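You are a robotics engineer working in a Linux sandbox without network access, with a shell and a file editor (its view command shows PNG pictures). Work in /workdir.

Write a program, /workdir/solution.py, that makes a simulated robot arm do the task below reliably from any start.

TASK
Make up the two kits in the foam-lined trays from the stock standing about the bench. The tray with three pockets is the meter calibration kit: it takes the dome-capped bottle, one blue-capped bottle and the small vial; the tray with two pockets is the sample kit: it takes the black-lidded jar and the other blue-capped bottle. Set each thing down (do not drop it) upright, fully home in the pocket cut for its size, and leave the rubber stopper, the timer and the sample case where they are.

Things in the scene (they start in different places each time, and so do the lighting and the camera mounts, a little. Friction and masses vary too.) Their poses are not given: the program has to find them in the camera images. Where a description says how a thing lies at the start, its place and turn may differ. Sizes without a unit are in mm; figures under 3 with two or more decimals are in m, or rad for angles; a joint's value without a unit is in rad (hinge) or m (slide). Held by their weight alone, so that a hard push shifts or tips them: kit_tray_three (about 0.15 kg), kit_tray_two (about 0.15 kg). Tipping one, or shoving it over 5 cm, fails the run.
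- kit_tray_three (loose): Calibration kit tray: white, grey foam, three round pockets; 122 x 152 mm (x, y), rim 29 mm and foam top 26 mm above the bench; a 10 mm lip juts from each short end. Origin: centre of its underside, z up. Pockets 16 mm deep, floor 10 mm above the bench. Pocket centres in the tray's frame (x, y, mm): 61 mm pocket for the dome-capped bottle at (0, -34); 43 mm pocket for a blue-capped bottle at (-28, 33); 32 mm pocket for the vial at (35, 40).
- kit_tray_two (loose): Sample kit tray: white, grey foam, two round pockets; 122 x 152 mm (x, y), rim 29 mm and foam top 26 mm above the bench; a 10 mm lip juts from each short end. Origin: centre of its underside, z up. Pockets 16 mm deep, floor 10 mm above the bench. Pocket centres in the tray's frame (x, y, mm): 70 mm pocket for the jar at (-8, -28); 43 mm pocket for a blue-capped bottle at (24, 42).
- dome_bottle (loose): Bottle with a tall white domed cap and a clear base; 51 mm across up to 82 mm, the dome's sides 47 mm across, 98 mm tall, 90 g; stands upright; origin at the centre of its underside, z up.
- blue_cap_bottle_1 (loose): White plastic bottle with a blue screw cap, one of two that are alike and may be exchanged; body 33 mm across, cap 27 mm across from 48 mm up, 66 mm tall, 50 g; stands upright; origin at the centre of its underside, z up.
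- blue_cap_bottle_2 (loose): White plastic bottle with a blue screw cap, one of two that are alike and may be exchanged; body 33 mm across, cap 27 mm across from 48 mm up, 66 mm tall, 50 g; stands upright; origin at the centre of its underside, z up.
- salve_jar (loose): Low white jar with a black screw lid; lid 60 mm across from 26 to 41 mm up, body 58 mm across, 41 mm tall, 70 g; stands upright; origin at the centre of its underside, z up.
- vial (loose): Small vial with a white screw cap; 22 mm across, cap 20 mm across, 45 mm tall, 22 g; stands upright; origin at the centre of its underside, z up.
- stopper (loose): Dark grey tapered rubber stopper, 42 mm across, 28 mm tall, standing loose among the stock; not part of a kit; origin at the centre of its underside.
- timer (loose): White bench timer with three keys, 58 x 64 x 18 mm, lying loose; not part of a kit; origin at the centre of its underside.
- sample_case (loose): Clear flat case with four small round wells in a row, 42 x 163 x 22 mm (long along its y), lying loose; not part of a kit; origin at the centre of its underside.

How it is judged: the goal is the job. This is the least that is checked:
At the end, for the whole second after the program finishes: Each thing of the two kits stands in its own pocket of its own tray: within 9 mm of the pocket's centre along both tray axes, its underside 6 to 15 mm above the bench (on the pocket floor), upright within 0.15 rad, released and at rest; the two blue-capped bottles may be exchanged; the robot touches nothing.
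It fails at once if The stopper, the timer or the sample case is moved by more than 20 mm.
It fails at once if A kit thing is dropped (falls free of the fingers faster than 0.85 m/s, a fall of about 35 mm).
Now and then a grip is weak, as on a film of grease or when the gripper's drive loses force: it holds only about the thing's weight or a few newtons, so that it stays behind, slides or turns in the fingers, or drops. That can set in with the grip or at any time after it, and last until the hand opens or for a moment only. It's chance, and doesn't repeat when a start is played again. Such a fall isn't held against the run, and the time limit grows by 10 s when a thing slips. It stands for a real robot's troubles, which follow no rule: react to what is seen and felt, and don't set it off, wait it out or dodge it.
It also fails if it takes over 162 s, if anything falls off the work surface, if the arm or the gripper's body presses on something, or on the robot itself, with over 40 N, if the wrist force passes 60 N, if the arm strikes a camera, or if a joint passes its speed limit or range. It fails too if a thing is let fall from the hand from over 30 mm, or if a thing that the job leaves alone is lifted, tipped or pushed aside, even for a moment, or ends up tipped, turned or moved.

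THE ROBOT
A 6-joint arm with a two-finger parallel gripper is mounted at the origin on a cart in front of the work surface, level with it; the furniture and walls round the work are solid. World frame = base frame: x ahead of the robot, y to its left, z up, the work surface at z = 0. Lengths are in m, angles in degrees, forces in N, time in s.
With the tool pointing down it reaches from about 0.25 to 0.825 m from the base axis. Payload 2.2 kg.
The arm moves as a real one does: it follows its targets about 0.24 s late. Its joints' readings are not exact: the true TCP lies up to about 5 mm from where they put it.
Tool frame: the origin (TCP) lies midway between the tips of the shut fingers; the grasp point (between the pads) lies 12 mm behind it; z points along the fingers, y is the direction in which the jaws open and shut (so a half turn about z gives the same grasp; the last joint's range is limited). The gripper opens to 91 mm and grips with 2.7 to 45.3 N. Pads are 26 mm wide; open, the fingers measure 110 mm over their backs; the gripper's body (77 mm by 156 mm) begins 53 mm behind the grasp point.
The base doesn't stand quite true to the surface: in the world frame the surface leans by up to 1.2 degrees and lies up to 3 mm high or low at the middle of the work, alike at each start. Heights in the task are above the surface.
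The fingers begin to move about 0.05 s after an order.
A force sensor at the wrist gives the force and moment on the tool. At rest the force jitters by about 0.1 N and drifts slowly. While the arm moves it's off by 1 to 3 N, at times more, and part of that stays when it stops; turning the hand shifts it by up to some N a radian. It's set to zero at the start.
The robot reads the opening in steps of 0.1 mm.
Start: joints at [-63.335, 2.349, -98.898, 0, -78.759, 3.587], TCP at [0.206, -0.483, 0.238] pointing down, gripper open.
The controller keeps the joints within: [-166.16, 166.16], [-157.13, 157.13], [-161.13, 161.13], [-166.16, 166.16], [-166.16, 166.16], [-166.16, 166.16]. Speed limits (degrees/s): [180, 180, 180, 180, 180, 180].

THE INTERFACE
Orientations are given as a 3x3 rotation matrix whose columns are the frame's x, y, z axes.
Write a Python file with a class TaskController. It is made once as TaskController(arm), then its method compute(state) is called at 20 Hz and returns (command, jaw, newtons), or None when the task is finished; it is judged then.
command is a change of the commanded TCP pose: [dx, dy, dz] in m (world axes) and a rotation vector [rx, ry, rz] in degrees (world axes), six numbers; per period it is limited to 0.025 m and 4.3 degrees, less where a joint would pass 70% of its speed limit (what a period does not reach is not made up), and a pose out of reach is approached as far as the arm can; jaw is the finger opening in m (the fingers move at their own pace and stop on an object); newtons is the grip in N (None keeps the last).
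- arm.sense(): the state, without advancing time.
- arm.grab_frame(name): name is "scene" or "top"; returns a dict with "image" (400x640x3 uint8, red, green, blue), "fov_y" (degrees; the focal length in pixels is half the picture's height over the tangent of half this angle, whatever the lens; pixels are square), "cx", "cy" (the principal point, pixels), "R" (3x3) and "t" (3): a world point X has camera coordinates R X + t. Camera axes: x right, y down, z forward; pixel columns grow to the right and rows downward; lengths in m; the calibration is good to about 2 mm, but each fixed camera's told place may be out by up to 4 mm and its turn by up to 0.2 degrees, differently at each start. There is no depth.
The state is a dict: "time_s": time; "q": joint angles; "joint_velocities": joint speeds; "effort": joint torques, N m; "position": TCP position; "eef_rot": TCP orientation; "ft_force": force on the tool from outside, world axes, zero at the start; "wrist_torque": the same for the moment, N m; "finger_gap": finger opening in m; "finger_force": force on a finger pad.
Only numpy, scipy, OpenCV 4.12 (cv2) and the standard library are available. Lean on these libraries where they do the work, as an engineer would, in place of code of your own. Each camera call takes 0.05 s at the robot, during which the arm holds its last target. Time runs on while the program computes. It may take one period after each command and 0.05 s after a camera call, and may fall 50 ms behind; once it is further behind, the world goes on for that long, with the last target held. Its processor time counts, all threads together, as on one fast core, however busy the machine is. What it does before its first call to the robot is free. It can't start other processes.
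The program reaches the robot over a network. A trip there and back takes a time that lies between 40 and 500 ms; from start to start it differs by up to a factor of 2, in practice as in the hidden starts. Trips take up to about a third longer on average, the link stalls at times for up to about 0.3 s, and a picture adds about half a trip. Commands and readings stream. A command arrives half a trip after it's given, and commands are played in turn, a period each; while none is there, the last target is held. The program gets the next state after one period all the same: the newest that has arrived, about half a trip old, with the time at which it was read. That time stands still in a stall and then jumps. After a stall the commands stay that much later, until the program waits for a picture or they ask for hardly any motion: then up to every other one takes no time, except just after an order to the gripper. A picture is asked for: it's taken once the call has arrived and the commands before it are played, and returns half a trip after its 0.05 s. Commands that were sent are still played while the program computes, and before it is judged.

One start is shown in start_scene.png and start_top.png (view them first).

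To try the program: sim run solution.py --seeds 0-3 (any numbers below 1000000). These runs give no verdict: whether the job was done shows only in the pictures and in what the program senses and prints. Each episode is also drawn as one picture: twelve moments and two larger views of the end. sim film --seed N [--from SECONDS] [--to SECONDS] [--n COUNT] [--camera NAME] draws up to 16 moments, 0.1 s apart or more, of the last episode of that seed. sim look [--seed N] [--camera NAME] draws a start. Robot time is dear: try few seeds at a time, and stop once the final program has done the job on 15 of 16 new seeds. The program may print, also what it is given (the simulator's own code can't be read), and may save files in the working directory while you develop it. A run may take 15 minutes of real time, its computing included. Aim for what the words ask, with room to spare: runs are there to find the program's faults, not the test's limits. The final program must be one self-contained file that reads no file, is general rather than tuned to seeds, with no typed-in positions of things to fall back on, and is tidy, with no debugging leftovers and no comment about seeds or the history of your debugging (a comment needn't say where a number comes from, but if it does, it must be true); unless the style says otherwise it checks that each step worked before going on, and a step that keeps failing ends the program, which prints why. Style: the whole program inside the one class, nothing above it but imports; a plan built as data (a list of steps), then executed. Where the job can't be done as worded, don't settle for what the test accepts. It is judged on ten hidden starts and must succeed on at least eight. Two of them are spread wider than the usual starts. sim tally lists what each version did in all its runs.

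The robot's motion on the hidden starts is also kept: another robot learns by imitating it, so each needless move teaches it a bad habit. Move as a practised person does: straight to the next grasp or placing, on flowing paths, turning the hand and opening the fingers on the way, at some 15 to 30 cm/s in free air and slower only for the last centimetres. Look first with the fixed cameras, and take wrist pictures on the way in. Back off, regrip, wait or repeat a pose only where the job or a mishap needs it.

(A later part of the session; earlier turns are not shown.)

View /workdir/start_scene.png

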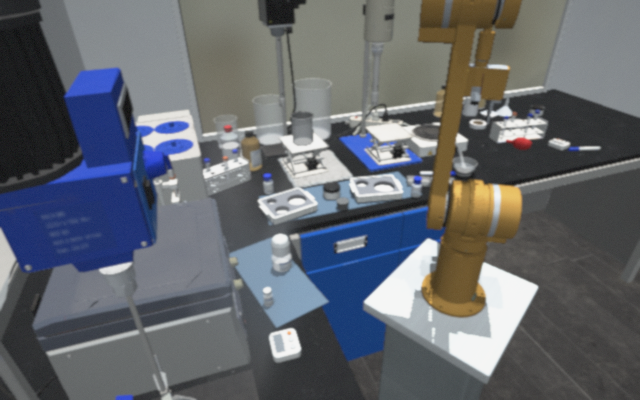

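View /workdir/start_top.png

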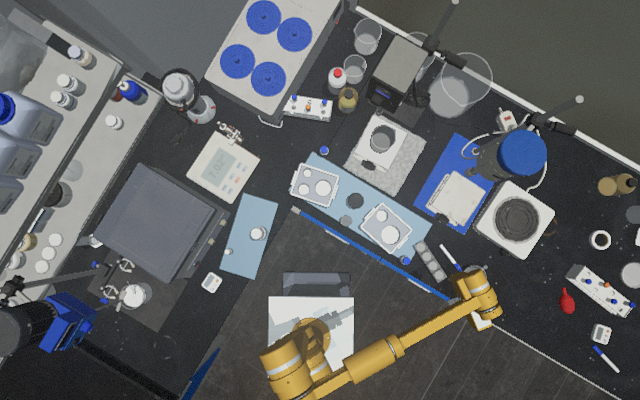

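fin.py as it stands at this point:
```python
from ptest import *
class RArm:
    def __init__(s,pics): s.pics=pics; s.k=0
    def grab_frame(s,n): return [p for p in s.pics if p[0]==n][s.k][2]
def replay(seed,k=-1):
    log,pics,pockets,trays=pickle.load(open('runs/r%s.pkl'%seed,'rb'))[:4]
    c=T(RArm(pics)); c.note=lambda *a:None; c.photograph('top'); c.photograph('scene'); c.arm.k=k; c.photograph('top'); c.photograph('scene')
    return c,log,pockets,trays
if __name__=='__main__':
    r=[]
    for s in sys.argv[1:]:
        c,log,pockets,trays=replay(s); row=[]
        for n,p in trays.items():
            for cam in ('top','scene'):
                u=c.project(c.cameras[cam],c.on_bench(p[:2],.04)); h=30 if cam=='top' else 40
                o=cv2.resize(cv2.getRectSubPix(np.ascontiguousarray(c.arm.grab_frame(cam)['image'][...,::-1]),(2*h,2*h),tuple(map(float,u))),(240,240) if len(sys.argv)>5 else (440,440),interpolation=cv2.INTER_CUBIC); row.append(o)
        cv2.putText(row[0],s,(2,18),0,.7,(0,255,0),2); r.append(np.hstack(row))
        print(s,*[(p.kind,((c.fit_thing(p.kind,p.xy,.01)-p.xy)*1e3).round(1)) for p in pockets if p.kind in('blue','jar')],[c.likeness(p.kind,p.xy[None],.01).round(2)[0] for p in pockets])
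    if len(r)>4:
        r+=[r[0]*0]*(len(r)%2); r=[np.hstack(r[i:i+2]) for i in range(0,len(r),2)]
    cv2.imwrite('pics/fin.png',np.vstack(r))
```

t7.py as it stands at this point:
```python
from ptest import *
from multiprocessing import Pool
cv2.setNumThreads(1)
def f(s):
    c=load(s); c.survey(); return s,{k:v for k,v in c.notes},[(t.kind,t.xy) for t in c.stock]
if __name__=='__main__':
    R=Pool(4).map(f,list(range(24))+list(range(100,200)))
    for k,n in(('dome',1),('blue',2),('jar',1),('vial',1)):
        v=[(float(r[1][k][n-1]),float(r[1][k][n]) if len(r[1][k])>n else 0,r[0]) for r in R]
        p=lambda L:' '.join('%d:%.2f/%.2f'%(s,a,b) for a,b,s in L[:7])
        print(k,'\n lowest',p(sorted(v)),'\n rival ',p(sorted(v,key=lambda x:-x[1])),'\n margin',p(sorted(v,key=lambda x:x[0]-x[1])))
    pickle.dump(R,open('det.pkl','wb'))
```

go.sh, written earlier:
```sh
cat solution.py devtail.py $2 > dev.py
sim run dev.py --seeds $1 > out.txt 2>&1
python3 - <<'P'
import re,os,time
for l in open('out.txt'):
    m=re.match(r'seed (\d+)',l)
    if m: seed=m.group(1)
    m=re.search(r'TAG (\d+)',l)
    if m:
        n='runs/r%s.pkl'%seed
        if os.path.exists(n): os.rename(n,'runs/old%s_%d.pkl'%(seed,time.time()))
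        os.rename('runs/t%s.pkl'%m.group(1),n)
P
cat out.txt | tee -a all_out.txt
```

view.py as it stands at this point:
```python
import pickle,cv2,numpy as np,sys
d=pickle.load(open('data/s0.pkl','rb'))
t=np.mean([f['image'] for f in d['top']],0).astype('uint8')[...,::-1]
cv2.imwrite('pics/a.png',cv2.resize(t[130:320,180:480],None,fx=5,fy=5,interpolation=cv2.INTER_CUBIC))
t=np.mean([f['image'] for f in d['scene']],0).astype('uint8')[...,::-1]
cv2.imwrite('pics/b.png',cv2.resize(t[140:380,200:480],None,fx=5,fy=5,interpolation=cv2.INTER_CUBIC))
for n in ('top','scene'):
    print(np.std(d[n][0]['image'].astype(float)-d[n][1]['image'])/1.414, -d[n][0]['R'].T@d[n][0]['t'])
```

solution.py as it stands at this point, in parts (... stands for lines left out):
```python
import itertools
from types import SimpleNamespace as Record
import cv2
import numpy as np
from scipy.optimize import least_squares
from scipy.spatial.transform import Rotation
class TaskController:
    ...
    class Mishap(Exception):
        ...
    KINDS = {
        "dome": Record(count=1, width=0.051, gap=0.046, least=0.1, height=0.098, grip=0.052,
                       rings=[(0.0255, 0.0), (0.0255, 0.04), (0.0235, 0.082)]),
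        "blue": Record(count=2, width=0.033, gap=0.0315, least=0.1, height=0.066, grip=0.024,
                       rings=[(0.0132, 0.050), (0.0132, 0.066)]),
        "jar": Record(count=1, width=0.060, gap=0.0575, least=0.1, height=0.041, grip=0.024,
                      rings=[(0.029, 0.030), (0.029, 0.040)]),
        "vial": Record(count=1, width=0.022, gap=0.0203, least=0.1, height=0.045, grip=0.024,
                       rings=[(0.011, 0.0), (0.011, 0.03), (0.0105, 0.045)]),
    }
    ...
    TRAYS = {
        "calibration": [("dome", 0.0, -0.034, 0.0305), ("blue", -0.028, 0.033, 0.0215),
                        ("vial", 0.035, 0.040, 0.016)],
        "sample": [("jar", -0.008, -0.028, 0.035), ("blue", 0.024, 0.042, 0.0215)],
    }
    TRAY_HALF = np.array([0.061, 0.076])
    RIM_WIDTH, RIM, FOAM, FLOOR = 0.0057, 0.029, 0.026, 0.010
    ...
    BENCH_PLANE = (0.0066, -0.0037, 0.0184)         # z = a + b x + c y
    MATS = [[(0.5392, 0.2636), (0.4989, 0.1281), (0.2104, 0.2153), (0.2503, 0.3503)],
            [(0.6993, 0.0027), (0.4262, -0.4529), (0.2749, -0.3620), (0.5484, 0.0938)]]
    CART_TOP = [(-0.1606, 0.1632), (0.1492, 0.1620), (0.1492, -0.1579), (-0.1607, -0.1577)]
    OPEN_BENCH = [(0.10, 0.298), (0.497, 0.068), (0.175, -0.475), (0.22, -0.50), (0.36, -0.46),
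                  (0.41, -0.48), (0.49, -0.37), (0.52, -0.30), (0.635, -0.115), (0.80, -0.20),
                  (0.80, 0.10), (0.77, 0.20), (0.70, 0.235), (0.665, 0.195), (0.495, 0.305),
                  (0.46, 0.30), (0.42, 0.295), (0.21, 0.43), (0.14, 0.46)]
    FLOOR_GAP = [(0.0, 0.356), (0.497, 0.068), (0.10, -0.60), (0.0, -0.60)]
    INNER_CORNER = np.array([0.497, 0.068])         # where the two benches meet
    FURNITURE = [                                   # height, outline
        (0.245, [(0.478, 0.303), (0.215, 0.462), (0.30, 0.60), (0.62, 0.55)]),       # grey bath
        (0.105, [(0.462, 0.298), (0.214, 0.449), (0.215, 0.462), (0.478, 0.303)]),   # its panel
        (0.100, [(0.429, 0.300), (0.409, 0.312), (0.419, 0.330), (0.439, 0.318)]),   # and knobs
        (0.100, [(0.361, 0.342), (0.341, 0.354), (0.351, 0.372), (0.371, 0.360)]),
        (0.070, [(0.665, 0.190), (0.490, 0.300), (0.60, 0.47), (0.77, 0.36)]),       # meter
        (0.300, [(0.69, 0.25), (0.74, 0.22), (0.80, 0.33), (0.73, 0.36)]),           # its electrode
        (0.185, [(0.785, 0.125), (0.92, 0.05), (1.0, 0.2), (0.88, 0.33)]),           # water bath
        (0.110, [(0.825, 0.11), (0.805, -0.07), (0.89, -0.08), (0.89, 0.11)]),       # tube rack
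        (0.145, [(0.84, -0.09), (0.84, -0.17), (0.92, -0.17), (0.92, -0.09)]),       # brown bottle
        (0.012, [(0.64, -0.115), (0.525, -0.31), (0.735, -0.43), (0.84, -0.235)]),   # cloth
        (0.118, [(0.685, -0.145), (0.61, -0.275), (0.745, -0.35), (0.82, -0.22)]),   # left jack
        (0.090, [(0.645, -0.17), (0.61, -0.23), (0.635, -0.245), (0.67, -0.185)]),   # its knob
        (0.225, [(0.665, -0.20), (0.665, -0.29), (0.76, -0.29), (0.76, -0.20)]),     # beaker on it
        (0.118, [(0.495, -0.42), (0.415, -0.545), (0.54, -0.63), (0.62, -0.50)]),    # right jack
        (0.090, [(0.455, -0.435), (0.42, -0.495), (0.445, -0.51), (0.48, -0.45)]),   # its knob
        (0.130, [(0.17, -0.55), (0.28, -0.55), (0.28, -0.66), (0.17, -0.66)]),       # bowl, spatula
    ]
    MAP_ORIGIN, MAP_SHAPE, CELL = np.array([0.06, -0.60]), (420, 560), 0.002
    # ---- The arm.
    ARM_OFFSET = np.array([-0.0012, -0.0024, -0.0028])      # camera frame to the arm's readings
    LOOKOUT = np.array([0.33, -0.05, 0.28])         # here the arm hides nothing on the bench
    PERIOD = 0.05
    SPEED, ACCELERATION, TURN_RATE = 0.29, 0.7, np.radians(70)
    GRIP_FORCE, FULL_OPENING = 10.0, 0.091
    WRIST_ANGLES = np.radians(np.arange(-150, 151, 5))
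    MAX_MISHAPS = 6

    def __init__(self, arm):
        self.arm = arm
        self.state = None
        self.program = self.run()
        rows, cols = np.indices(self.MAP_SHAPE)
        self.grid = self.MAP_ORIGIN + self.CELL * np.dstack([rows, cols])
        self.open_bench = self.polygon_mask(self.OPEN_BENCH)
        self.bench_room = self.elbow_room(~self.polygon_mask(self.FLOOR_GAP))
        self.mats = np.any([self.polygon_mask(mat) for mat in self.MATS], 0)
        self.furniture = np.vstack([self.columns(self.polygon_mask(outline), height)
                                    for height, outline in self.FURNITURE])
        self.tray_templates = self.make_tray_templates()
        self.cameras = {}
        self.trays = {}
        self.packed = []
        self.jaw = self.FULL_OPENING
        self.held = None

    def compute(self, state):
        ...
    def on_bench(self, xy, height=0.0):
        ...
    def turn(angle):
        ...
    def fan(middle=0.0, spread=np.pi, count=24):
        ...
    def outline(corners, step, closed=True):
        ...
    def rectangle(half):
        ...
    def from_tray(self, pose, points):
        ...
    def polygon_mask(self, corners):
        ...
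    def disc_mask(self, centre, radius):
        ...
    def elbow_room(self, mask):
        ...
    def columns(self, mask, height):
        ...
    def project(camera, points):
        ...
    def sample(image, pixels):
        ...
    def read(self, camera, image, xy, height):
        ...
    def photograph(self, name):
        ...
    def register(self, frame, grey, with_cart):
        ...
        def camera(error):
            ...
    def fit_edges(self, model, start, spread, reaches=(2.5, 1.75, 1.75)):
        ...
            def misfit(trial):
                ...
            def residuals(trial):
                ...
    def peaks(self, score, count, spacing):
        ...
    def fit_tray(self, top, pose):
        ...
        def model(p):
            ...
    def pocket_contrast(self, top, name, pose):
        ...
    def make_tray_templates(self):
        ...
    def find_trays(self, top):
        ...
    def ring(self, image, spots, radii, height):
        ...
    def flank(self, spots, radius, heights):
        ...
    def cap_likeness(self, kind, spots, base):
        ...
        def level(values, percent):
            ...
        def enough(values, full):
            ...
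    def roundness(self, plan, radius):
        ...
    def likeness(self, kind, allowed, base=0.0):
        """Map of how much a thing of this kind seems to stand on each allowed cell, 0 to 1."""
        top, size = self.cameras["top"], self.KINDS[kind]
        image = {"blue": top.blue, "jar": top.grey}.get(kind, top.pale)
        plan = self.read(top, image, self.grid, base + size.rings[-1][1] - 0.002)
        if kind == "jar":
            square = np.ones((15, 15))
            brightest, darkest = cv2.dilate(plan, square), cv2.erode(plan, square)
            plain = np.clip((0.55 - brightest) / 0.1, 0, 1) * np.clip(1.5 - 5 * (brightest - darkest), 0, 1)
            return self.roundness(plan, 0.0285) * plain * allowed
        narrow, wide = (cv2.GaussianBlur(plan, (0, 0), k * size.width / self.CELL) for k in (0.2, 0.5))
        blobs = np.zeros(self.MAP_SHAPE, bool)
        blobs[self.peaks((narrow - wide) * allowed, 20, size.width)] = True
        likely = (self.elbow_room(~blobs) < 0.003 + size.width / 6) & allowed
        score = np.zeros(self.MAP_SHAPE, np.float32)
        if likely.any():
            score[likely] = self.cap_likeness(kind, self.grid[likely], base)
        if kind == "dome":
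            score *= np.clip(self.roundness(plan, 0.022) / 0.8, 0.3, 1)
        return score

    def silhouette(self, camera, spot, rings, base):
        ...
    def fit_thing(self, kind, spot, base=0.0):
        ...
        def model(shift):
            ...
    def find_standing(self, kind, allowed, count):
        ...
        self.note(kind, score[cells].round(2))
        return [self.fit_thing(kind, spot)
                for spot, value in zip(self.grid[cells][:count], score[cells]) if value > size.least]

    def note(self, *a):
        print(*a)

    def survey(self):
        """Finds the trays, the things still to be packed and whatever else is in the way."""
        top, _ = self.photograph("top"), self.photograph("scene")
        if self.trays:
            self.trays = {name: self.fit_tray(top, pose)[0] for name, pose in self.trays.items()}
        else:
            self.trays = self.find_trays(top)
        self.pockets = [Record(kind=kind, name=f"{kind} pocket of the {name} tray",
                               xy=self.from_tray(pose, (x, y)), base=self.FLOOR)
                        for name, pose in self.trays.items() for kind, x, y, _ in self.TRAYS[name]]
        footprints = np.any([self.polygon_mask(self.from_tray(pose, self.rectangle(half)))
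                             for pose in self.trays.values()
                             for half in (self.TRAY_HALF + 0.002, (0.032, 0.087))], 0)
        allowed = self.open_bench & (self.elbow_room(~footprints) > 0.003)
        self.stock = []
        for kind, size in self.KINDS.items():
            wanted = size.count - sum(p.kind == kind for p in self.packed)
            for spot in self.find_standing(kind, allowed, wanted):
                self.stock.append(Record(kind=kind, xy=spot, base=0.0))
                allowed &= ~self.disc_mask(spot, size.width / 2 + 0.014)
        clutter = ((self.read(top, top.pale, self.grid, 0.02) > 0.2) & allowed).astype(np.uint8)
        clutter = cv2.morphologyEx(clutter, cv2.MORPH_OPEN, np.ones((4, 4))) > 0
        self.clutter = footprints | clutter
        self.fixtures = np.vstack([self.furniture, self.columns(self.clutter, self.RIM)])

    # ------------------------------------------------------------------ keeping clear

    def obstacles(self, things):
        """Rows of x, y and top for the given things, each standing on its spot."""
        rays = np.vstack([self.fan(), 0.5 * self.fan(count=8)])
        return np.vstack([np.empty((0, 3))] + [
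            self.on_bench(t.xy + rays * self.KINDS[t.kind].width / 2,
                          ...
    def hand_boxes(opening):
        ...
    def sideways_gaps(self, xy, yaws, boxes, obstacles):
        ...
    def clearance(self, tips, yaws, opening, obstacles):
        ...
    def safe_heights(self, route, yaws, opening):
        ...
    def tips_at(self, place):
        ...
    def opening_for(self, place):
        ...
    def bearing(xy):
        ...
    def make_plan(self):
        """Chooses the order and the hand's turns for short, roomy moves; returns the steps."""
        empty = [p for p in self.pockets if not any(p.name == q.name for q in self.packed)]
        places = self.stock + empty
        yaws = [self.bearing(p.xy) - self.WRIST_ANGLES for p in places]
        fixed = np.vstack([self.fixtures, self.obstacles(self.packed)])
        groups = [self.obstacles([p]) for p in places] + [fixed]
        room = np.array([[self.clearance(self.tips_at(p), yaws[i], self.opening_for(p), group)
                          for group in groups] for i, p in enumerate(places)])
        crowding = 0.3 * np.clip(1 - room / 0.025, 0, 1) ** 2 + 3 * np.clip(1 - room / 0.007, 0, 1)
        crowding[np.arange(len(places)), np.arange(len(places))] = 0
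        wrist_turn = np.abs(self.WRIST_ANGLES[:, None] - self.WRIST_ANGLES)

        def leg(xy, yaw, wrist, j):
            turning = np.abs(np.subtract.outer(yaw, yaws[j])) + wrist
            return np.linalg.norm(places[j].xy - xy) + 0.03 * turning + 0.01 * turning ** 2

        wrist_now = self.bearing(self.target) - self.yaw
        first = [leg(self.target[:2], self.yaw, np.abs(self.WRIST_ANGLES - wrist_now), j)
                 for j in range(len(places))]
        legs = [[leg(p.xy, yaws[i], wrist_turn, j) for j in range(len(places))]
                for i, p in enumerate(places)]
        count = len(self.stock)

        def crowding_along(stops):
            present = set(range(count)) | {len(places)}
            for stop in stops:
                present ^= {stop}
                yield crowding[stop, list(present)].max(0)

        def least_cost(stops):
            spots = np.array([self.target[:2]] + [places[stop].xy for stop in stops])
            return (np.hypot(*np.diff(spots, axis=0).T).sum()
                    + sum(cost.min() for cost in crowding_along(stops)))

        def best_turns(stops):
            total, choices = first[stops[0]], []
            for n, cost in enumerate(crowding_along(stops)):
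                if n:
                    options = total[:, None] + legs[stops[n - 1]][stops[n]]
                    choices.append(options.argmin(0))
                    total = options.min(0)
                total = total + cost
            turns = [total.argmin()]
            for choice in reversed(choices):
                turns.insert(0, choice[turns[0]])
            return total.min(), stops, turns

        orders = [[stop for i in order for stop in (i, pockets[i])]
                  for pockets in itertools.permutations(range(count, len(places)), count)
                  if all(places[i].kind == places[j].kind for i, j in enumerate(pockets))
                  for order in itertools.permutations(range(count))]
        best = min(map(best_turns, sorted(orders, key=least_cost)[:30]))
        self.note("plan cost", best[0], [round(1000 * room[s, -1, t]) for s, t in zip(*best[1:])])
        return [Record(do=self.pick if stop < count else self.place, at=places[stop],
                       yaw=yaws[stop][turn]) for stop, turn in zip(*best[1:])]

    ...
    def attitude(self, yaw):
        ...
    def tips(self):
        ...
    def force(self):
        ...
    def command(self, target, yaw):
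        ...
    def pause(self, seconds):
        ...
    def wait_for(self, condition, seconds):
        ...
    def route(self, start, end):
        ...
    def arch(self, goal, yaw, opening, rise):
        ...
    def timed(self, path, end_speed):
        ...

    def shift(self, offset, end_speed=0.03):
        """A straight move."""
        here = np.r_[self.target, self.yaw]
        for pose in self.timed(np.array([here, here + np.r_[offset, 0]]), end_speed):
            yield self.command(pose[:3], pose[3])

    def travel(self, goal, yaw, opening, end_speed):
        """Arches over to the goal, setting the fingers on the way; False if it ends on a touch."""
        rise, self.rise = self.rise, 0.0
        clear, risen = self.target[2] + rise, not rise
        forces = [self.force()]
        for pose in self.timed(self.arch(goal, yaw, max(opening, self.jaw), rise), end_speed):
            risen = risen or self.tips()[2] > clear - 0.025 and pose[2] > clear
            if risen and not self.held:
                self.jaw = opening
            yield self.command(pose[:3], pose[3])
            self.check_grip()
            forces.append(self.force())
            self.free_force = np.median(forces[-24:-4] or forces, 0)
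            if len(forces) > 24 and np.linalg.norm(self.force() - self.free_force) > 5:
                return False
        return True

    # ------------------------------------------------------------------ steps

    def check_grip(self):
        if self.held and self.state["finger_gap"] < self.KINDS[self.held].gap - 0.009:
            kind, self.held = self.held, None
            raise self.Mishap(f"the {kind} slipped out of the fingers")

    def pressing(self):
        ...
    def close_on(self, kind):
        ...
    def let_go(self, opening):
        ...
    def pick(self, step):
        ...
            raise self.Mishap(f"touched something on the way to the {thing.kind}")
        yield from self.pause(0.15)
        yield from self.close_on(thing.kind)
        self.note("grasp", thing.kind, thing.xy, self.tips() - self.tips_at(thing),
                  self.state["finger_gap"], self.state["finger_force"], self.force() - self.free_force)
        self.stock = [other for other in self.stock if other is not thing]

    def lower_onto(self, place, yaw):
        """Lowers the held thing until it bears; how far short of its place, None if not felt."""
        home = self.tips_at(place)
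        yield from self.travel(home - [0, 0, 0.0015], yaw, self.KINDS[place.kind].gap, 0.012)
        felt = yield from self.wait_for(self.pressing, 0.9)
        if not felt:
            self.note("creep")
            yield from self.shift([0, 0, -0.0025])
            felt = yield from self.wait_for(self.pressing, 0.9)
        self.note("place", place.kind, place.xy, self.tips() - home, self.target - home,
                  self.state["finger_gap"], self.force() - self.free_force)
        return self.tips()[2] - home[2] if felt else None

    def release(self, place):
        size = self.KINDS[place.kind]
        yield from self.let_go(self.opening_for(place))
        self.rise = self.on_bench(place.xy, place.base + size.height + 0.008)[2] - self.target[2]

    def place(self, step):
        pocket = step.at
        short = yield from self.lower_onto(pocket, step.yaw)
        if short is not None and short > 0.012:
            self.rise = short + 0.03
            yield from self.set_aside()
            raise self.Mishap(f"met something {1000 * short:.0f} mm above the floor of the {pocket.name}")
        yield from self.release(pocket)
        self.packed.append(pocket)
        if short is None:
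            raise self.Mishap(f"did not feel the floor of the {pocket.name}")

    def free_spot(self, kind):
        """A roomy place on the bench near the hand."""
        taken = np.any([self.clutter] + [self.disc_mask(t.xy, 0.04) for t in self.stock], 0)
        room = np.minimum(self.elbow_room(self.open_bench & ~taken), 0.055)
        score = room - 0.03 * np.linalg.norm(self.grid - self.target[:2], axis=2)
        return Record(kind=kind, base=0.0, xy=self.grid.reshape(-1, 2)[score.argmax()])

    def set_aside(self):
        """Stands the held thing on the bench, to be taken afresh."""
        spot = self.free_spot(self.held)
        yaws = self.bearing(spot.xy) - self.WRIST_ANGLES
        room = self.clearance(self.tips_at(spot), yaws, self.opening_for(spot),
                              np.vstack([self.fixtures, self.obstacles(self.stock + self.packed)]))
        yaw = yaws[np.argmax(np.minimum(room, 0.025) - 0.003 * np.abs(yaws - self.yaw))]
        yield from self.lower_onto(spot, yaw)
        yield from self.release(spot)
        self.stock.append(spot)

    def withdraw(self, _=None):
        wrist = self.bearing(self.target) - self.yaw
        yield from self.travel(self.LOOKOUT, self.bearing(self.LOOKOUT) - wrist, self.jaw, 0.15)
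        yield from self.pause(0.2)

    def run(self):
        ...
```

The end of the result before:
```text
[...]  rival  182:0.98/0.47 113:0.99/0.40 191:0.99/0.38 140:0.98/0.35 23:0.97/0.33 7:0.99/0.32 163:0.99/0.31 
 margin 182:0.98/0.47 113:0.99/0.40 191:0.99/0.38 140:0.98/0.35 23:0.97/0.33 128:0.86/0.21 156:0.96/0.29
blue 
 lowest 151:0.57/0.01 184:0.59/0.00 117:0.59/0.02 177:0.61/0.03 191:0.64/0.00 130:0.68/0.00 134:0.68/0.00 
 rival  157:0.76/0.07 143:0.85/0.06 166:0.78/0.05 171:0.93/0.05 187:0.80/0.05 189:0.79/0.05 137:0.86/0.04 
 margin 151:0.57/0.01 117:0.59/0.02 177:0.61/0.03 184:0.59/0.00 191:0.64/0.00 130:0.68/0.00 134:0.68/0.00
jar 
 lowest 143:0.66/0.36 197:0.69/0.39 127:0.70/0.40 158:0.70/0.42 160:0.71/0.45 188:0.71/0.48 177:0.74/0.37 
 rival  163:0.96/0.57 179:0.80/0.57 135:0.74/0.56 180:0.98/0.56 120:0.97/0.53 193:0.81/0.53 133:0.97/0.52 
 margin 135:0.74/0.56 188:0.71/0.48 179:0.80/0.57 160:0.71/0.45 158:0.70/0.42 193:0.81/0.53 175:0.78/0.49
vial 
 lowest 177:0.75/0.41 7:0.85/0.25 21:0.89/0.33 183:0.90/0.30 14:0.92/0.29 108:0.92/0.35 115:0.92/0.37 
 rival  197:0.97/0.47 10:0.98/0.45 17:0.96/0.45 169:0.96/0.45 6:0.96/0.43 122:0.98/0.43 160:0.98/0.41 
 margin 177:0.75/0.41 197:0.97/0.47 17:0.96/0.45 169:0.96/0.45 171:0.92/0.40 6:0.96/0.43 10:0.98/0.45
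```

```bash
cd /workdir; cat > t9.py <<'E'
from fin import *
np.set_printoptions(precision=2)
out={}
for s in range(16):
    for k in (0,-1):
        c,log,pockets,trays=replay(s,k); top=c.cameras['top']; sc=c.cameras['scene']
        for p in pockets:
            r,h={'dome':(.0205,.085),'vial':(.0095,.044),'blue':(.0132,.062),'jar':(.0285,.039)}[p.kind]
            plan=c.read(top,top.grey,c.grid,.01+h); near=c.disc_mask(p.xy,.0065)
            ro=c.roundness(plan,r)*near; sp=c.grid.reshape(-1,2)[[ro.argmax()]]
            step=np.median(c.ring(top.grey,sp,(r*.6,),.01+h)-c.ring(top.grey,sp,(r*1.3,),.01+h))
            out.setdefault((p.kind,k),[]).append((ro.max(),step,c.likeness(p.kind,near,.01).max()))
for k,v in out.items(): print(k,np.percentile(v,[0,10,50,90,100],0).T.tolist().__class__ and np.percentile(v,[0,10,50,90,100],0).T.round(2).tolist())
E
python3 t9.py
```

```text
('dome', 0) [[0.47, 0.51, 0.58, 0.62, 0.67], [0.1, 0.11, 0.14, 0.24, 0.27], [0.04, 0.07, 0.13, 0.32, 0.43]]
('blue', 0) [[0.42, 0.56, 0.74, 0.86, 0.91], [0.02, 0.04, 0.05, 0.16, 0.28], [0.0, 0.0, 0.0, 0.0, 0.01]]
('vial', 0) [[0.5, 0.79, 0.92, 0.95, 0.96], [0.04, 0.05, 0.08, 0.11, 0.26], [0.16, 0.23, 0.44, 0.52, 0.55]]
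('jar', 0) [[0.93, 0.93, 0.94, 0.96, 0.96], [0.22, 0.27, 0.36, 0.46, 0.47], [0.0, 0.0, 0.0, 0.0, 0.0]]
('dome', -1) [[0.74, 0.77, 0.83, 0.9, 0.95], [0.23, 0.28, 0.32, 0.4, 0.5], [0.14, 0.19, 0.32, 0.42, 0.47]]
('blue', -1) [[0.48, 0.49, 0.68, 0.87, 0.92], [-0.39, -0.3, -0.21, -0.14, -0.11], [0.82, 0.85, 0.9, 0.96, 0.98]]
('vial', -1) [[0.7, 0.73, 0.84, 0.89, 0.91], [0.3, 0.32, 0.38, 0.45, 0.47], [0.11, 0.2, 0.39, 0.48, 0.49]]
('jar', -1) [[0.88, 0.94, 0.94, 0.97, 0.97], [-0.64, -0.62, -0.52, -0.47, -0.4], [0.88, 0.94, 0.94, 0.97, 0.97]]
```

```bash
cd /workdir; python3 - <<'E'
import re
s=open('solution.py').read()
for k,v in (("0.046",.6),("0.0315",.3),("0.0575",.5),("0.0203",.55)):
    s=s.replace("gap=%s, least=0.1"%k,"gap=%s, least=%s"%(k,v))
s=s.replace('''            return self.roundness(plan, 0.0285) * plain * allowed
''','''            score = self.roundness(plan, 0.0285) * plain * allowed
            likely = score > 0.3
            if likely.any():
                body, lid = (np.median(self.flank(self.grid[likely], 0.029, base + np.array(z)), 1)
                             for z in ((0.016, 0.020), (0.033, 0.038)))
                score[likely] *= 0.8 + 0.2 * np.clip((body - lid) / 0.25, 0, 1)
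            return score
''')
a=s.index("    def survey(self"); b=s.index("    # ------------------------------------------------------------------ keeping clear")
s=s[:a]+'''    def cap_relief(self, pocket):
        """How much brighter than its edge a white cap in this pocket looks from above."""
        top, (radius, height) = self.cameras["top"], self.KINDS[pocket.kind].rings[-1]
        spots = self.grid[self.disc_mask(pocket.xy, 0.0065)]
        cap, edge = (self.ring(top.grey, spots, [k * radius], self.FLOOR + height) for k in (0.5, 1.15))
        return np.percentile(cap - edge, 30, axis=1).max()

    def looks_filled(self, pocket):
        if pocket.kind in ("dome", "vial"):
            self.note("relief", pocket.kind, self.cap_relief(pocket), self.bare_relief[pocket.name])
            return self.cap_relief(pocket) > self.bare_relief[pocket.name] + 0.05
        seen = self.likeness(pocket.kind, self.disc_mask(pocket.xy, 0.008), self.FLOOR)
        return seen.max() > self.KINDS[pocket.kind].least

    def survey(self):
        """Finds the trays, what is in their pockets, the stock, and whatever else is in the way."""
        top, _ = self.photograph("top"), self.photograph("scene")
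        self.trays = ({name: self.fit_tray(top, pose)[0] for name, pose in self.trays.items()}
                      or self.find_trays(top))
        self.pockets = [Record(kind=kind, name=f"{kind} pocket of the {name} tray",
                               xy=self.from_tray(pose, (x, y)), base=self.FLOOR)
                        for name, pose in self.trays.items() for kind, x, y, _ in self.TRAYS[name]]
        self.bare_relief = self.bare_relief or {p.name: self.cap_relief(p) for p in self.pockets}
        filled = {pocket.name for pocket in self.packed}
        self.packed = [p for p in self.pockets if p.name in filled and self.looks_filled(p)]
        footprints = np.any([self.polygon_mask(self.from_tray(pose, self.rectangle(half)))
                             for pose in self.trays.values()
                             for half in (self.TRAY_HALF + 0.002, (0.032, 0.087))], 0)
        allowed = self.open_bench & (self.elbow_room(~footprints) > 0.003)
        self.stock = []
        for kind, size in self.KINDS.items():
            empty = [p for p in self.empty_pockets() if p.kind == kind]
            spots = self.find_standing(kind, allowed, len(empty)) if empty else []
            for spot in spots:
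                self.stock.append(Record(kind=kind, xy=spot, base=0.0))
                allowed &= ~self.disc_mask(spot, size.width / 2 + 0.014)
            if len(spots) < len(empty):             # one may have slid home by itself
                self.packed += [p for p in empty if self.looks_filled(p)][:len(empty) - len(spots)]
        clutter = ((self.read(top, top.pale, self.grid, 0.02) > 0.2) & allowed).astype(np.uint8)
        self.clutter = footprints | (cv2.morphologyEx(clutter, cv2.MORPH_OPEN, np.ones((4, 4))) > 0)
        self.fixtures = np.vstack([self.furniture, self.columns(self.clutter, self.RIM)])

    def empty_pockets(self):
        filled = {pocket.name for pocket in self.packed}
        return [pocket for pocket in self.pockets if pocket.name not in filled]

'''+s[b:]
s=s.replace('''        empty = [p for p in self.pockets if not any(p.name == q.name for q in self.packed)]
        places = self.stock + empty
''','''        places = self.stock + self.empty_pockets()
''')
s=s.replace("        self.packed = []\n        self.jaw","        self.bare_relief = {}\n        self.stock, self.packed, self.steps = [], [], []\n        self.jaw")
a=s.index("    def travel(self"); b=s.index("    # ------------------------------------------------------------------ steps")
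s=s[:a]+'''    def travel(self, goal, yaw, opening, end_speed):
        """Arches over to the goal, setting the fingers on the way; False if it ends on a touch."""
        rise, self.rise = self.rise, 0.0
        start, risen, forces = self.target, not rise, []
        for pose in self.timed(self.arch(goal, yaw, max(opening, self.jaw), rise), end_speed):
            risen = risen or pose[2] > start[2] + rise + 0.01 or np.hypot(*(pose - np.r_[start, 0])[:2]) > 0.02
            if risen and not self.held:
                self.jaw = opening
            yield self.command(pose[:3], pose[3])
            self.check_grip()
            if forces or np.linalg.norm(self.tips() - start) > 0.012:
                forces.append(self.force())
                self.free_force = np.median(forces[-18:-4] or forces, 0)
                if np.linalg.norm(self.force() - self.free_force) > 6:
                    return False
        return True

'''+s[b:]
a=s.index("    def lower_onto"); b=s.index("    def release")
s=s[:a]+'''    def lower_onto(self, place, yaw):
        """Lowers the held thing until it bears; how far short of its place, None if not felt."""
        home = self.tips_at(place)
        yield from self.travel(home - [0, 0, 0.002], yaw, self.KINDS[place.kind].gap, 0.012)
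        if np.hypot(*(self.target - home)[:2]) > 0.002:
            self.rise = 0.03
            raise self.Mishap(f"touched something while carrying the {place.kind}")
        felt = yield from self.wait_for(self.pressing, 0.9)
        if not felt:
            yield from self.shift(home - [0, 0, 0.004] - self.target, 0.012)
            felt = yield from self.wait_for(self.pressing, 0.9)
        self.note("place", place.kind, place.xy, self.tips() - home, self.target - home,
                  self.state["finger_gap"], self.force() - self.free_force)
        offset = self.tips() - home
        if np.hypot(*offset[:2]) > 0.006 or not felt and offset[2] > 0.004:
            self.rise = 0.04
            raise self.Mishap(f"the arm did not get the {place.kind} to its place")
        return offset[2] if felt else None

'''+s[b:]
s=s.replace('''            self.rise = short + 0.03
            yield from self.set_aside()
            raise self.Mishap(f"met something {1000 * short:.0f} mm above the floor of the {pocket.name}")''','''            self.rise = short + 0.03
            raise self.Mishap(f"met something well above the floor of the {pocket.name}")''')
s=s.replace("def set_aside(self):","def set_aside(self, _):")
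s=s[:s.index("    def withdraw")]+'''    def withdraw(self, _):
        """Takes the arm out of the cameras' way."""
        if np.linalg.norm(self.target - self.LOOKOUT) > 0.005:
            yaw = self.yaw + self.bearing(self.LOOKOUT) - self.bearing(self.target)
            if not (yield from self.travel(self.LOOKOUT, yaw, self.jaw, 0.15)):
                raise self.Mishap("touched something while withdrawing")
            yield from self.pause(0.2)

    def look(self, _):
        """Surveys the bench and plans whatever is left to do."""
        self.survey()
        if self.stock:
            self.steps = self.make_plan() + [Record(do=self.withdraw), Record(do=self.look)]
        elif self.empty_pockets():
            raise self.Mishap(f"found nothing standing on the bench for the {self.empty_pockets()[0].name}")
        yield from ()

    def run(self):
        rotation = np.asarray(self.state["eef_rot"])
        self.target, self.aim = self.tips(), Rotation.from_matrix(rotation)
        self.yaw, self.rise = np.arctan2(rotation[1, 0], rotation[0, 0]), 0.0
        self.free_force = self.force()
        self.steps, mishaps = [Record(do=self.look)], []
        while self.steps:
            step = self.steps.pop(0)
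            try:
                yield from step.do(step)
            except self.Mishap as mishap:
                mishaps.append(str(mishap))
                if mishaps.count(str(mishap)) >= self.MAX_TRIES:
                    print(f"Stopped after {self.MAX_TRIES} tries: {mishap}.")
                    return
                print(f"MISHAP at {self.state['time_s']:.1f} s: {mishap}.")
                self.steps = [Record(do=self.set_aside)] if self.held else []
                self.steps += [Record(do=self.withdraw), Record(do=self.look)]
        print("Done: both kits are made up.")
'''
s=s.replace("MAX_MISHAPS = 6","MAX_TRIES = 5")
s=s.replace('''            kind, self.held = self.held, None
''','''            kind, self.held, self.jaw = self.held, None, self.KINDS[self.held].gap + 0.026
''')
open('solution.py','w').write(s)
E
OMP_NUM_THREADS=1 python3 t7.py | grep -A3 jar
cat > drop.py <<'E'

_B2 = TaskController
class TaskController(_B2):
    """dev only: lets go for a moment in mid-carry, once per thing"""
    n=0; k=0; done=()
    def compute(s, st):
        c=super().compute(st)
        if c is None: return c
        s.n = s.n+1 if s.held else 0
        if s.n==1: s.when=int(np.random.default_rng(int(st['time_s']*1e3)).integers(17,30))
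        if s.held and s.n==s.when and s.held not in s.done and s.held!='jar' and not getattr(s,'righting',0):
            s.done+=(s.held,); s.k=5; s.g=st['finger_gap']; print('DROP',s.held,st['time_s'],s.target)
        if s.k:
            s.k-=1; return c[0],s.g+.002,c[2]
        return c
E
time bash go.sh 16-19 drop.py | grep -E "^seed|peaks|MISHAP|DROP|Stop|Done|Error|File|relief"
```

```text
jar 
 lowest 143:0.66/0.31 186:0.66/0.34 197:0.69/0.36 127:0.70/0.32 158:0.70/0.34 160:0.71/0.36 188:0.71/0.38 
 rival  133:0.97/0.52 162:0.96/0.48 20:0.85/0.46 111:0.97/0.46 124:0.79/0.46 147:0.91/0.46 163:0.96/0.46 
 margin 135:0.74/0.45 186:0.66/0.34 188:0.71/0.38 197:0.69/0.36 0:0.75/0.42 124:0.79/0.46 179:0.80/0.46
seed 16: ran (72.24 s, 2.42 s of it while the program computed)
  peaks (forces smoothed over 0.04 s; joint_speed as a share of its limit): {'wrist_N': 20.59, 'joint_speed': 0.44}
    DROP blue 5.2167 [ 0.3872 -0.2573  0.0886]
    MISHAP at 5.9 s: the blue slipped out of the fingers.
    DROP vial 24.5833 [ 0.4518 -0.2107  0.0876]
    MISHAP at 25.2 s: the vial slipped out of the fingers.
    DROP dome 37.3833 [ 0.5173 -0.1506  0.138 ]
    MISHAP at 38.2 s: the dome slipped out of the fingers.
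    40.08 relief vial 0.10643299 0.06322228
    40.08 relief vial 0.10643299 0.06322228
    MISHAP at 46.1 s: met something well above the floor of the dome pocket of the calibration tray.
    MISHAP at 47.0 s: touched something while carrying the dome.
    53.96 relief vial 0.097806886 0.06322228
    MISHAP at 59.8 s: the arm did not get the dome to its place.
    MISHAP at 60.1 s: touched something while carrying the dome.
    67.09 relief dome 0.2516761 0.007618834
    67.09 relief vial 0.09801699 0.06322228
    MISHAP at 67.1 s: found nothing standing on the bench for the blue pocket of the calibration tray.
    67.09 relief dome 0.25236195 0.007618834
    67.09 relief vial 0.10428599 0.06322228
    MISHAP at 67.1 s: found nothing standing on the bench for the blue pocket of the calibration tray.
    67.09 relief dome 0.2536261 0.007618834
    67.09 relief vial 0.09501885 0.06322228
    MISHAP at 67.1 s: found nothing standing on the bench for the blue pocket of the calibration tray.
    67.09 relief dome 0.25103137 0.007618834
    67.09 relief vial 0.09244239 0.06322228
    MISHAP at 67.1 s: found nothing standing on the bench for the blue pocket of the calibration tray.
    67.09 relief dome 0.24589896 0.007618834
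    67.09 relief vial 0.10617466 0.06322228
    Stopped after 5 tries: found nothing standing on the bench for the blue pocket of the calibration tray.
seed 17: ran (52.44 s, 2.01 s of it while the program computed)
  peaks (forces smoothed over 0.04 s; joint_speed as a share of its limit): {'wrist_N': 2.79, 'joint_speed': 0.28}
    DROP blue 4.7417 [ 0.4171 -0.2874  0.0929]
    MISHAP at 4.8 s: the blue slipped out of the fingers.
    DROP vial 11.2583 [0.5759 0.0226 0.0983]
    MISHAP at 11.9 s: the vial slipped out of the fingers.
    14.15 relief vial 0.06305689 0.059538033
    DROP dome 18.7917 [ 0.5825 -0.0876  0.1221]
    MISHAP at 19.4 s: the dome slipped out of the fingers.
    21.37 relief vial 0.057307966 0.059538033
    MISHAP at 25.7 s: no firm grip on the dome.
    27.64 relief vial 0.054642547 0.059538033
    MISHAP at 31.9 s: no firm grip on the dome.
    33.88 relief vial 0.058878805 0.059538033
    MISHAP at 38.3 s: no firm grip on the dome.
    40.23 relief vial 0.0594597 0.059538033
    MISHAP at 44.6 s: no firm grip on the dome.
    46.54 relief vial 0.05529749 0.059538033
    Stopped after 5 tries: no firm grip on the dome.
seed 18: ran (76.08 s, 2.71 s of it while the program computed)
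  peaks (forces smoothed over 0.04 s; joint_speed as a share of its limit): {'wrist_N': 8.33, 'joint_speed': 0.31}
    DROP blue 5.0917 [ 0.4189 -0.3455  0.0879]
    MISHAP at 5.8 s: the blue slipped out of the fingers.
    DROP vial 13.2083 [0.3755 0.2598 0.1125]
    MISHAP at 13.9 s: the vial slipped out of the fingers.
    MISHAP at 25.7 s: no firm grip on the vial.
    MISHAP at 32.7 s: no firm grip on the vial.
    MISHAP at 39.8 s: no firm grip on the vial.
    MISHAP at 47.0 s: no firm grip on the vial.
    DROP dome 54.05 [ 0.5386 -0.1461  0.1253]
    MISHAP at 54.6 s: the dome slipped out of the fingers.
    MISHAP at 61.4 s: the blue slipped out of the fingers.
    Stopped after 5 tries: no firm grip on the vial.
seed 19: ran (72.53 s, 2.17 s of it while the program computed)
  peaks (forces smoothed over 0.04 s; joint_speed as a share of its limit): {'wrist_N': 38.63, 'joint_speed': 0.43}
    DROP blue 11.5917 [0.6473 0.0515 0.0903]
    MISHAP at 12.2 s: the blue slipped out of the fingers.
    DROP vial 25.25 [ 0.5411 -0.0675  0.1521]
    MISHAP at 26.0 s: the vial slipped out of the fingers.
    27.91 relief vial 0.035843052 0.03851206
    DROP dome 32.9333 [ 0.4723 -0.2507  0.1104]
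    MISHAP at 33.4 s: the arm did not get the dome to its place.
    MISHAP at 33.6 s: touched something while carrying the dome.
    MISHAP at 33.8 s: touched something while carrying the dome.
    38.28 relief vial 0.0396506 0.03851206
    MISHAP at 43.0 s: no firm grip on the dome.
    45.40 relief vial 0.030949205 0.03851206
    MISHAP at 50.1 s: no firm grip on the dome.
    52.45 relief vial 0.03537963 0.03851206
    MISHAP at 57.2 s: no firm grip on the dome.
    59.58 relief vial 0.037621744 0.03851206
    MISHAP at 64.1 s: no firm grip on the dome.
    66.53 relief vial 0.034373607 0.03851206
    Stopped after 5 tries: no firm grip on the dome.
seed 16 drawn, picture: /workdir/pics/film_48_16.png
seed 17 drawn, picture: /workdir/pics/film_48_17.png
seed 18 drawn, picture: /workdir/pics/film_48_18.png
seed 19 drawn, picture: /workdir/pics/film_48_19.png

real	6m13.706s
user	0m0.110s
sys	0m0.039s
```

```bash
cd /workdir; cat > seq.py <<'E'
from fin import *
r=[]
for a in sys.argv[1:]:
    s,ks=a.split(':')
    for k in ks.split(','):
        c,log,pockets,trays=replay(s,int(k)); t=c.cameras['top']; im=np.ascontiguousarray(c.arm.grab_frame('top')['image'][...,::-1])
        o=c.read(t,im,c.grid[60:380,60:490],.02)[::-1,::-1].copy(); o=cv2.resize(o,None,fx=1.5,fy=1.5,interpolation=cv2.INTER_CUBIC); cv2.putText(o,s+':'+k,(5,20),0,.7,(0,255,0),2); r.append(o)
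r+=[r[0]*0]*(-len(r)%3); cv2.imwrite('pics/a.png',np.vstack([np.hstack(r[i:i+3]) for i in range(0,len(r),3)]))
E
python3 seq.py 16:1,2,3 17:1,2,3 18:1,2,7 19:1,2,3; for s in 16 17 18 19; do cp runs/r$s.pkl runs/rd$s.pkl; done
```

View /workdir/pics/a.png

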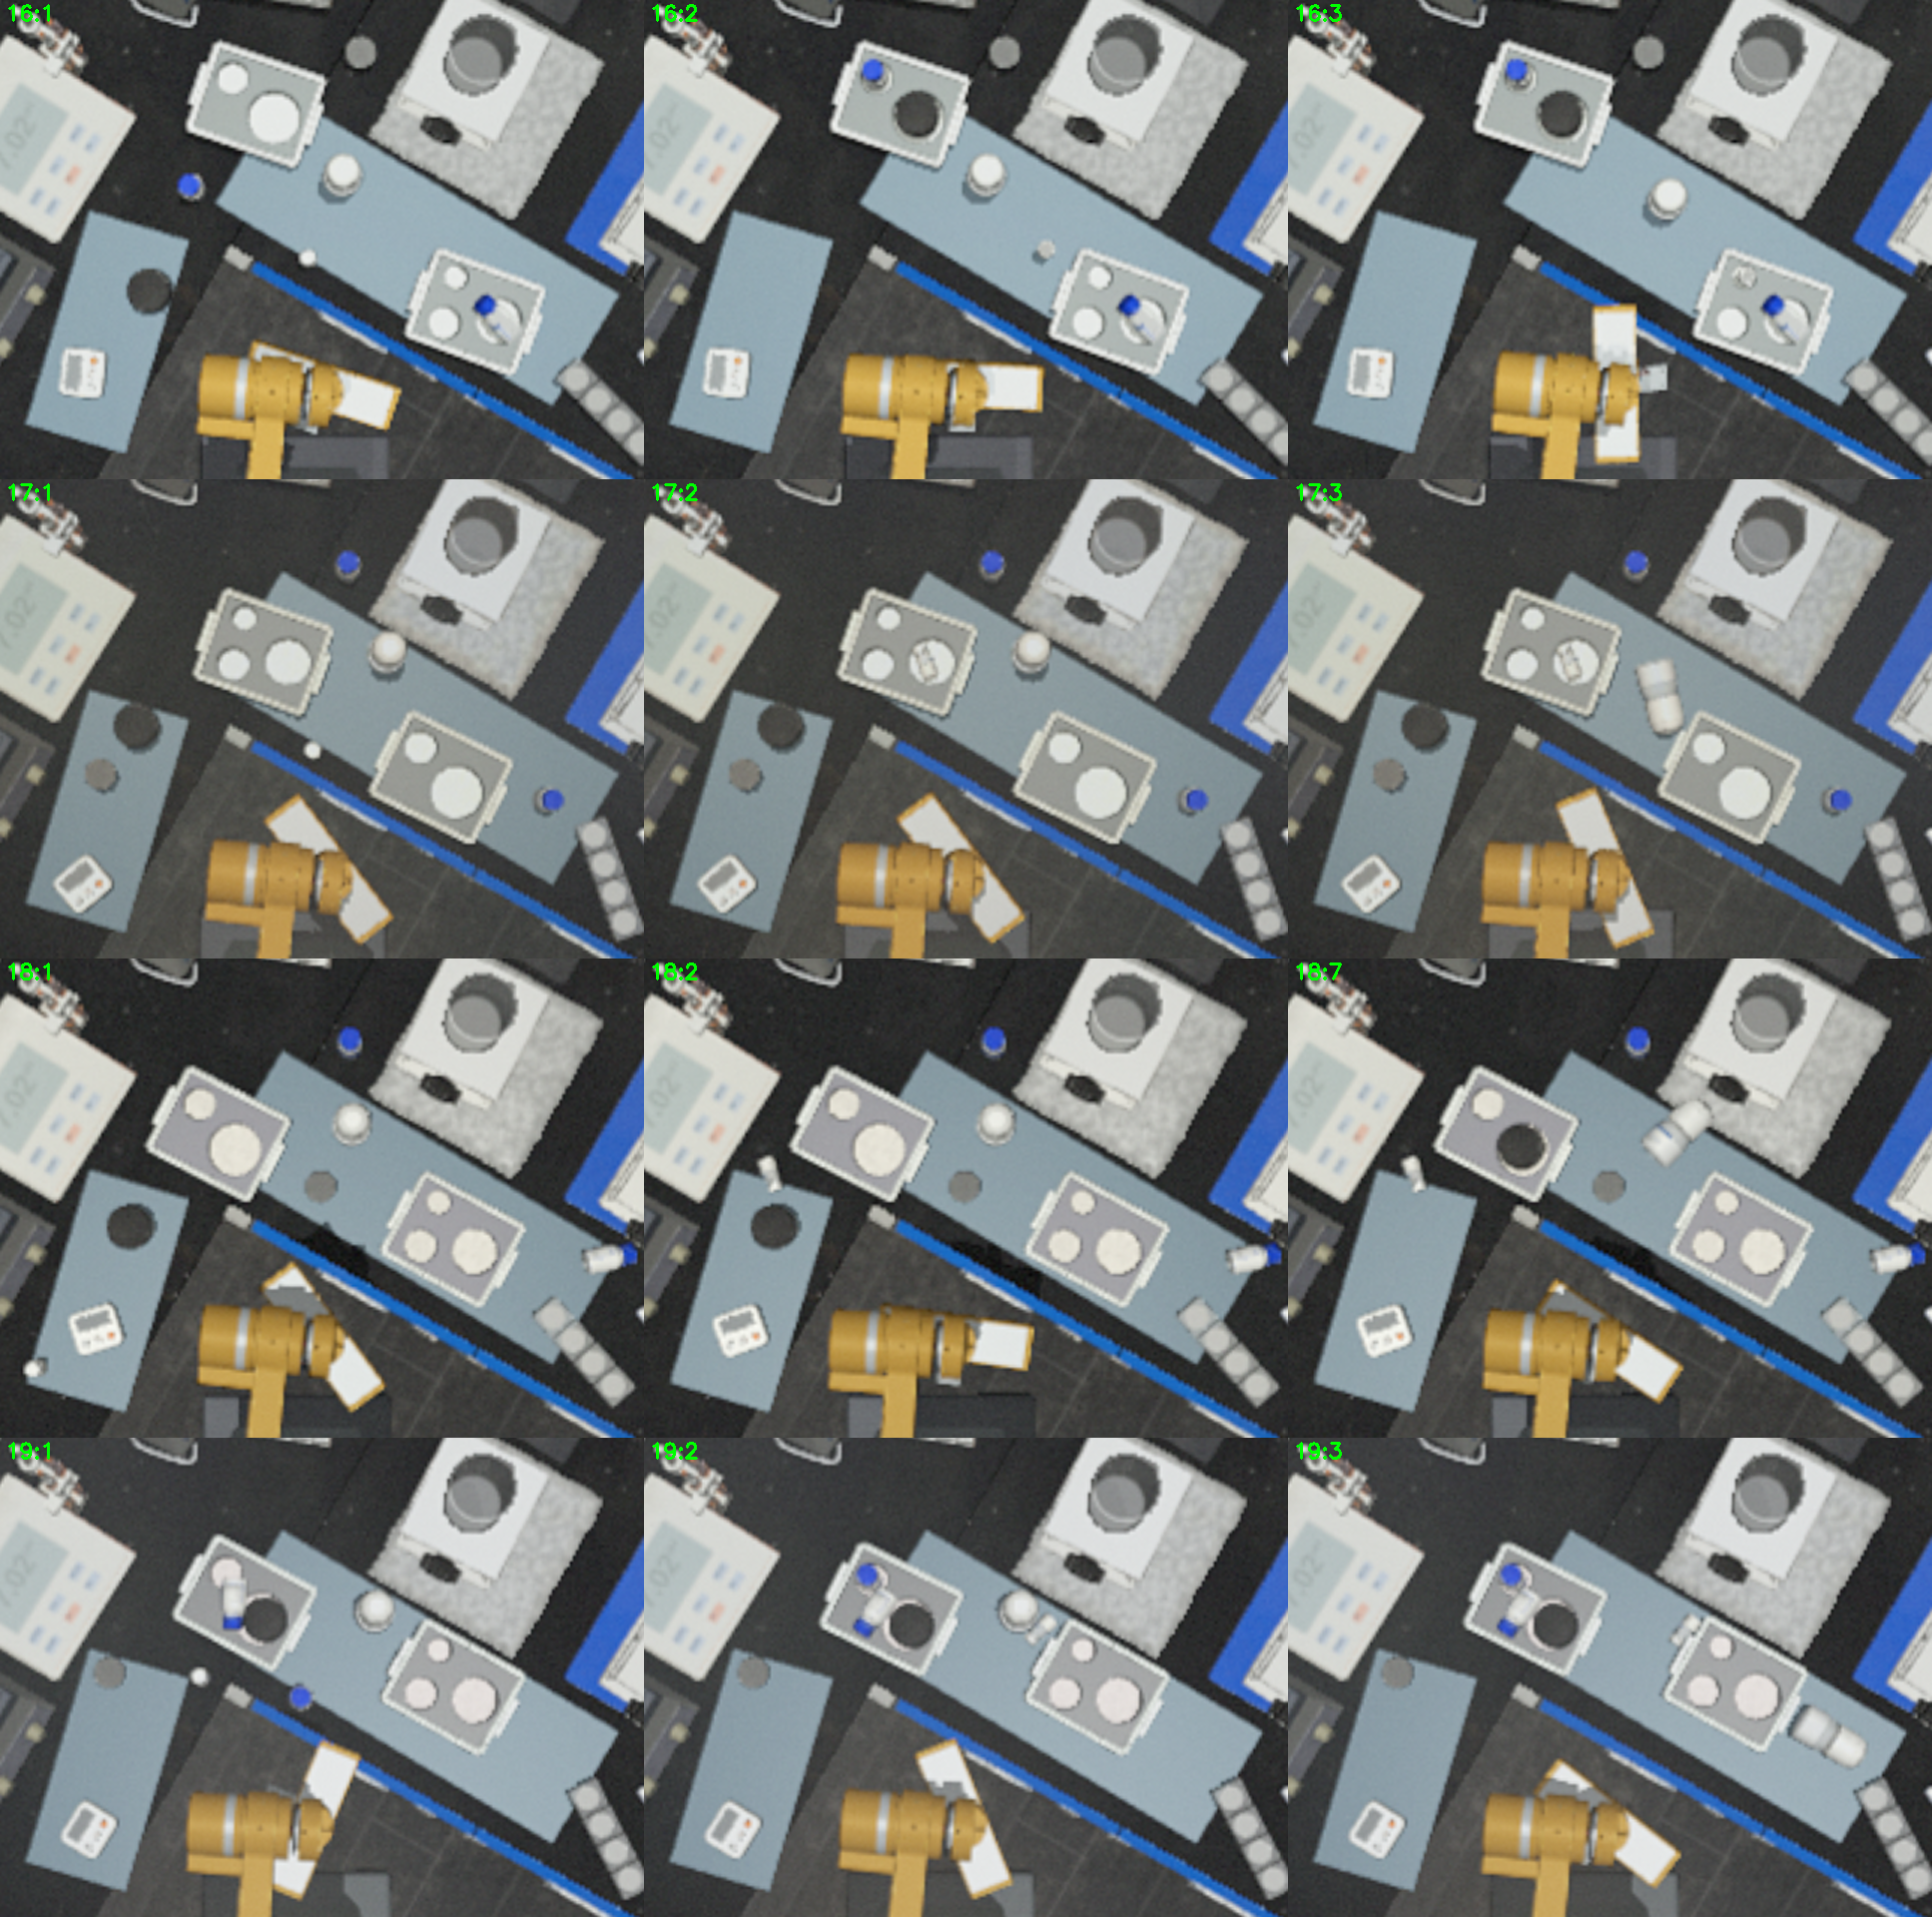

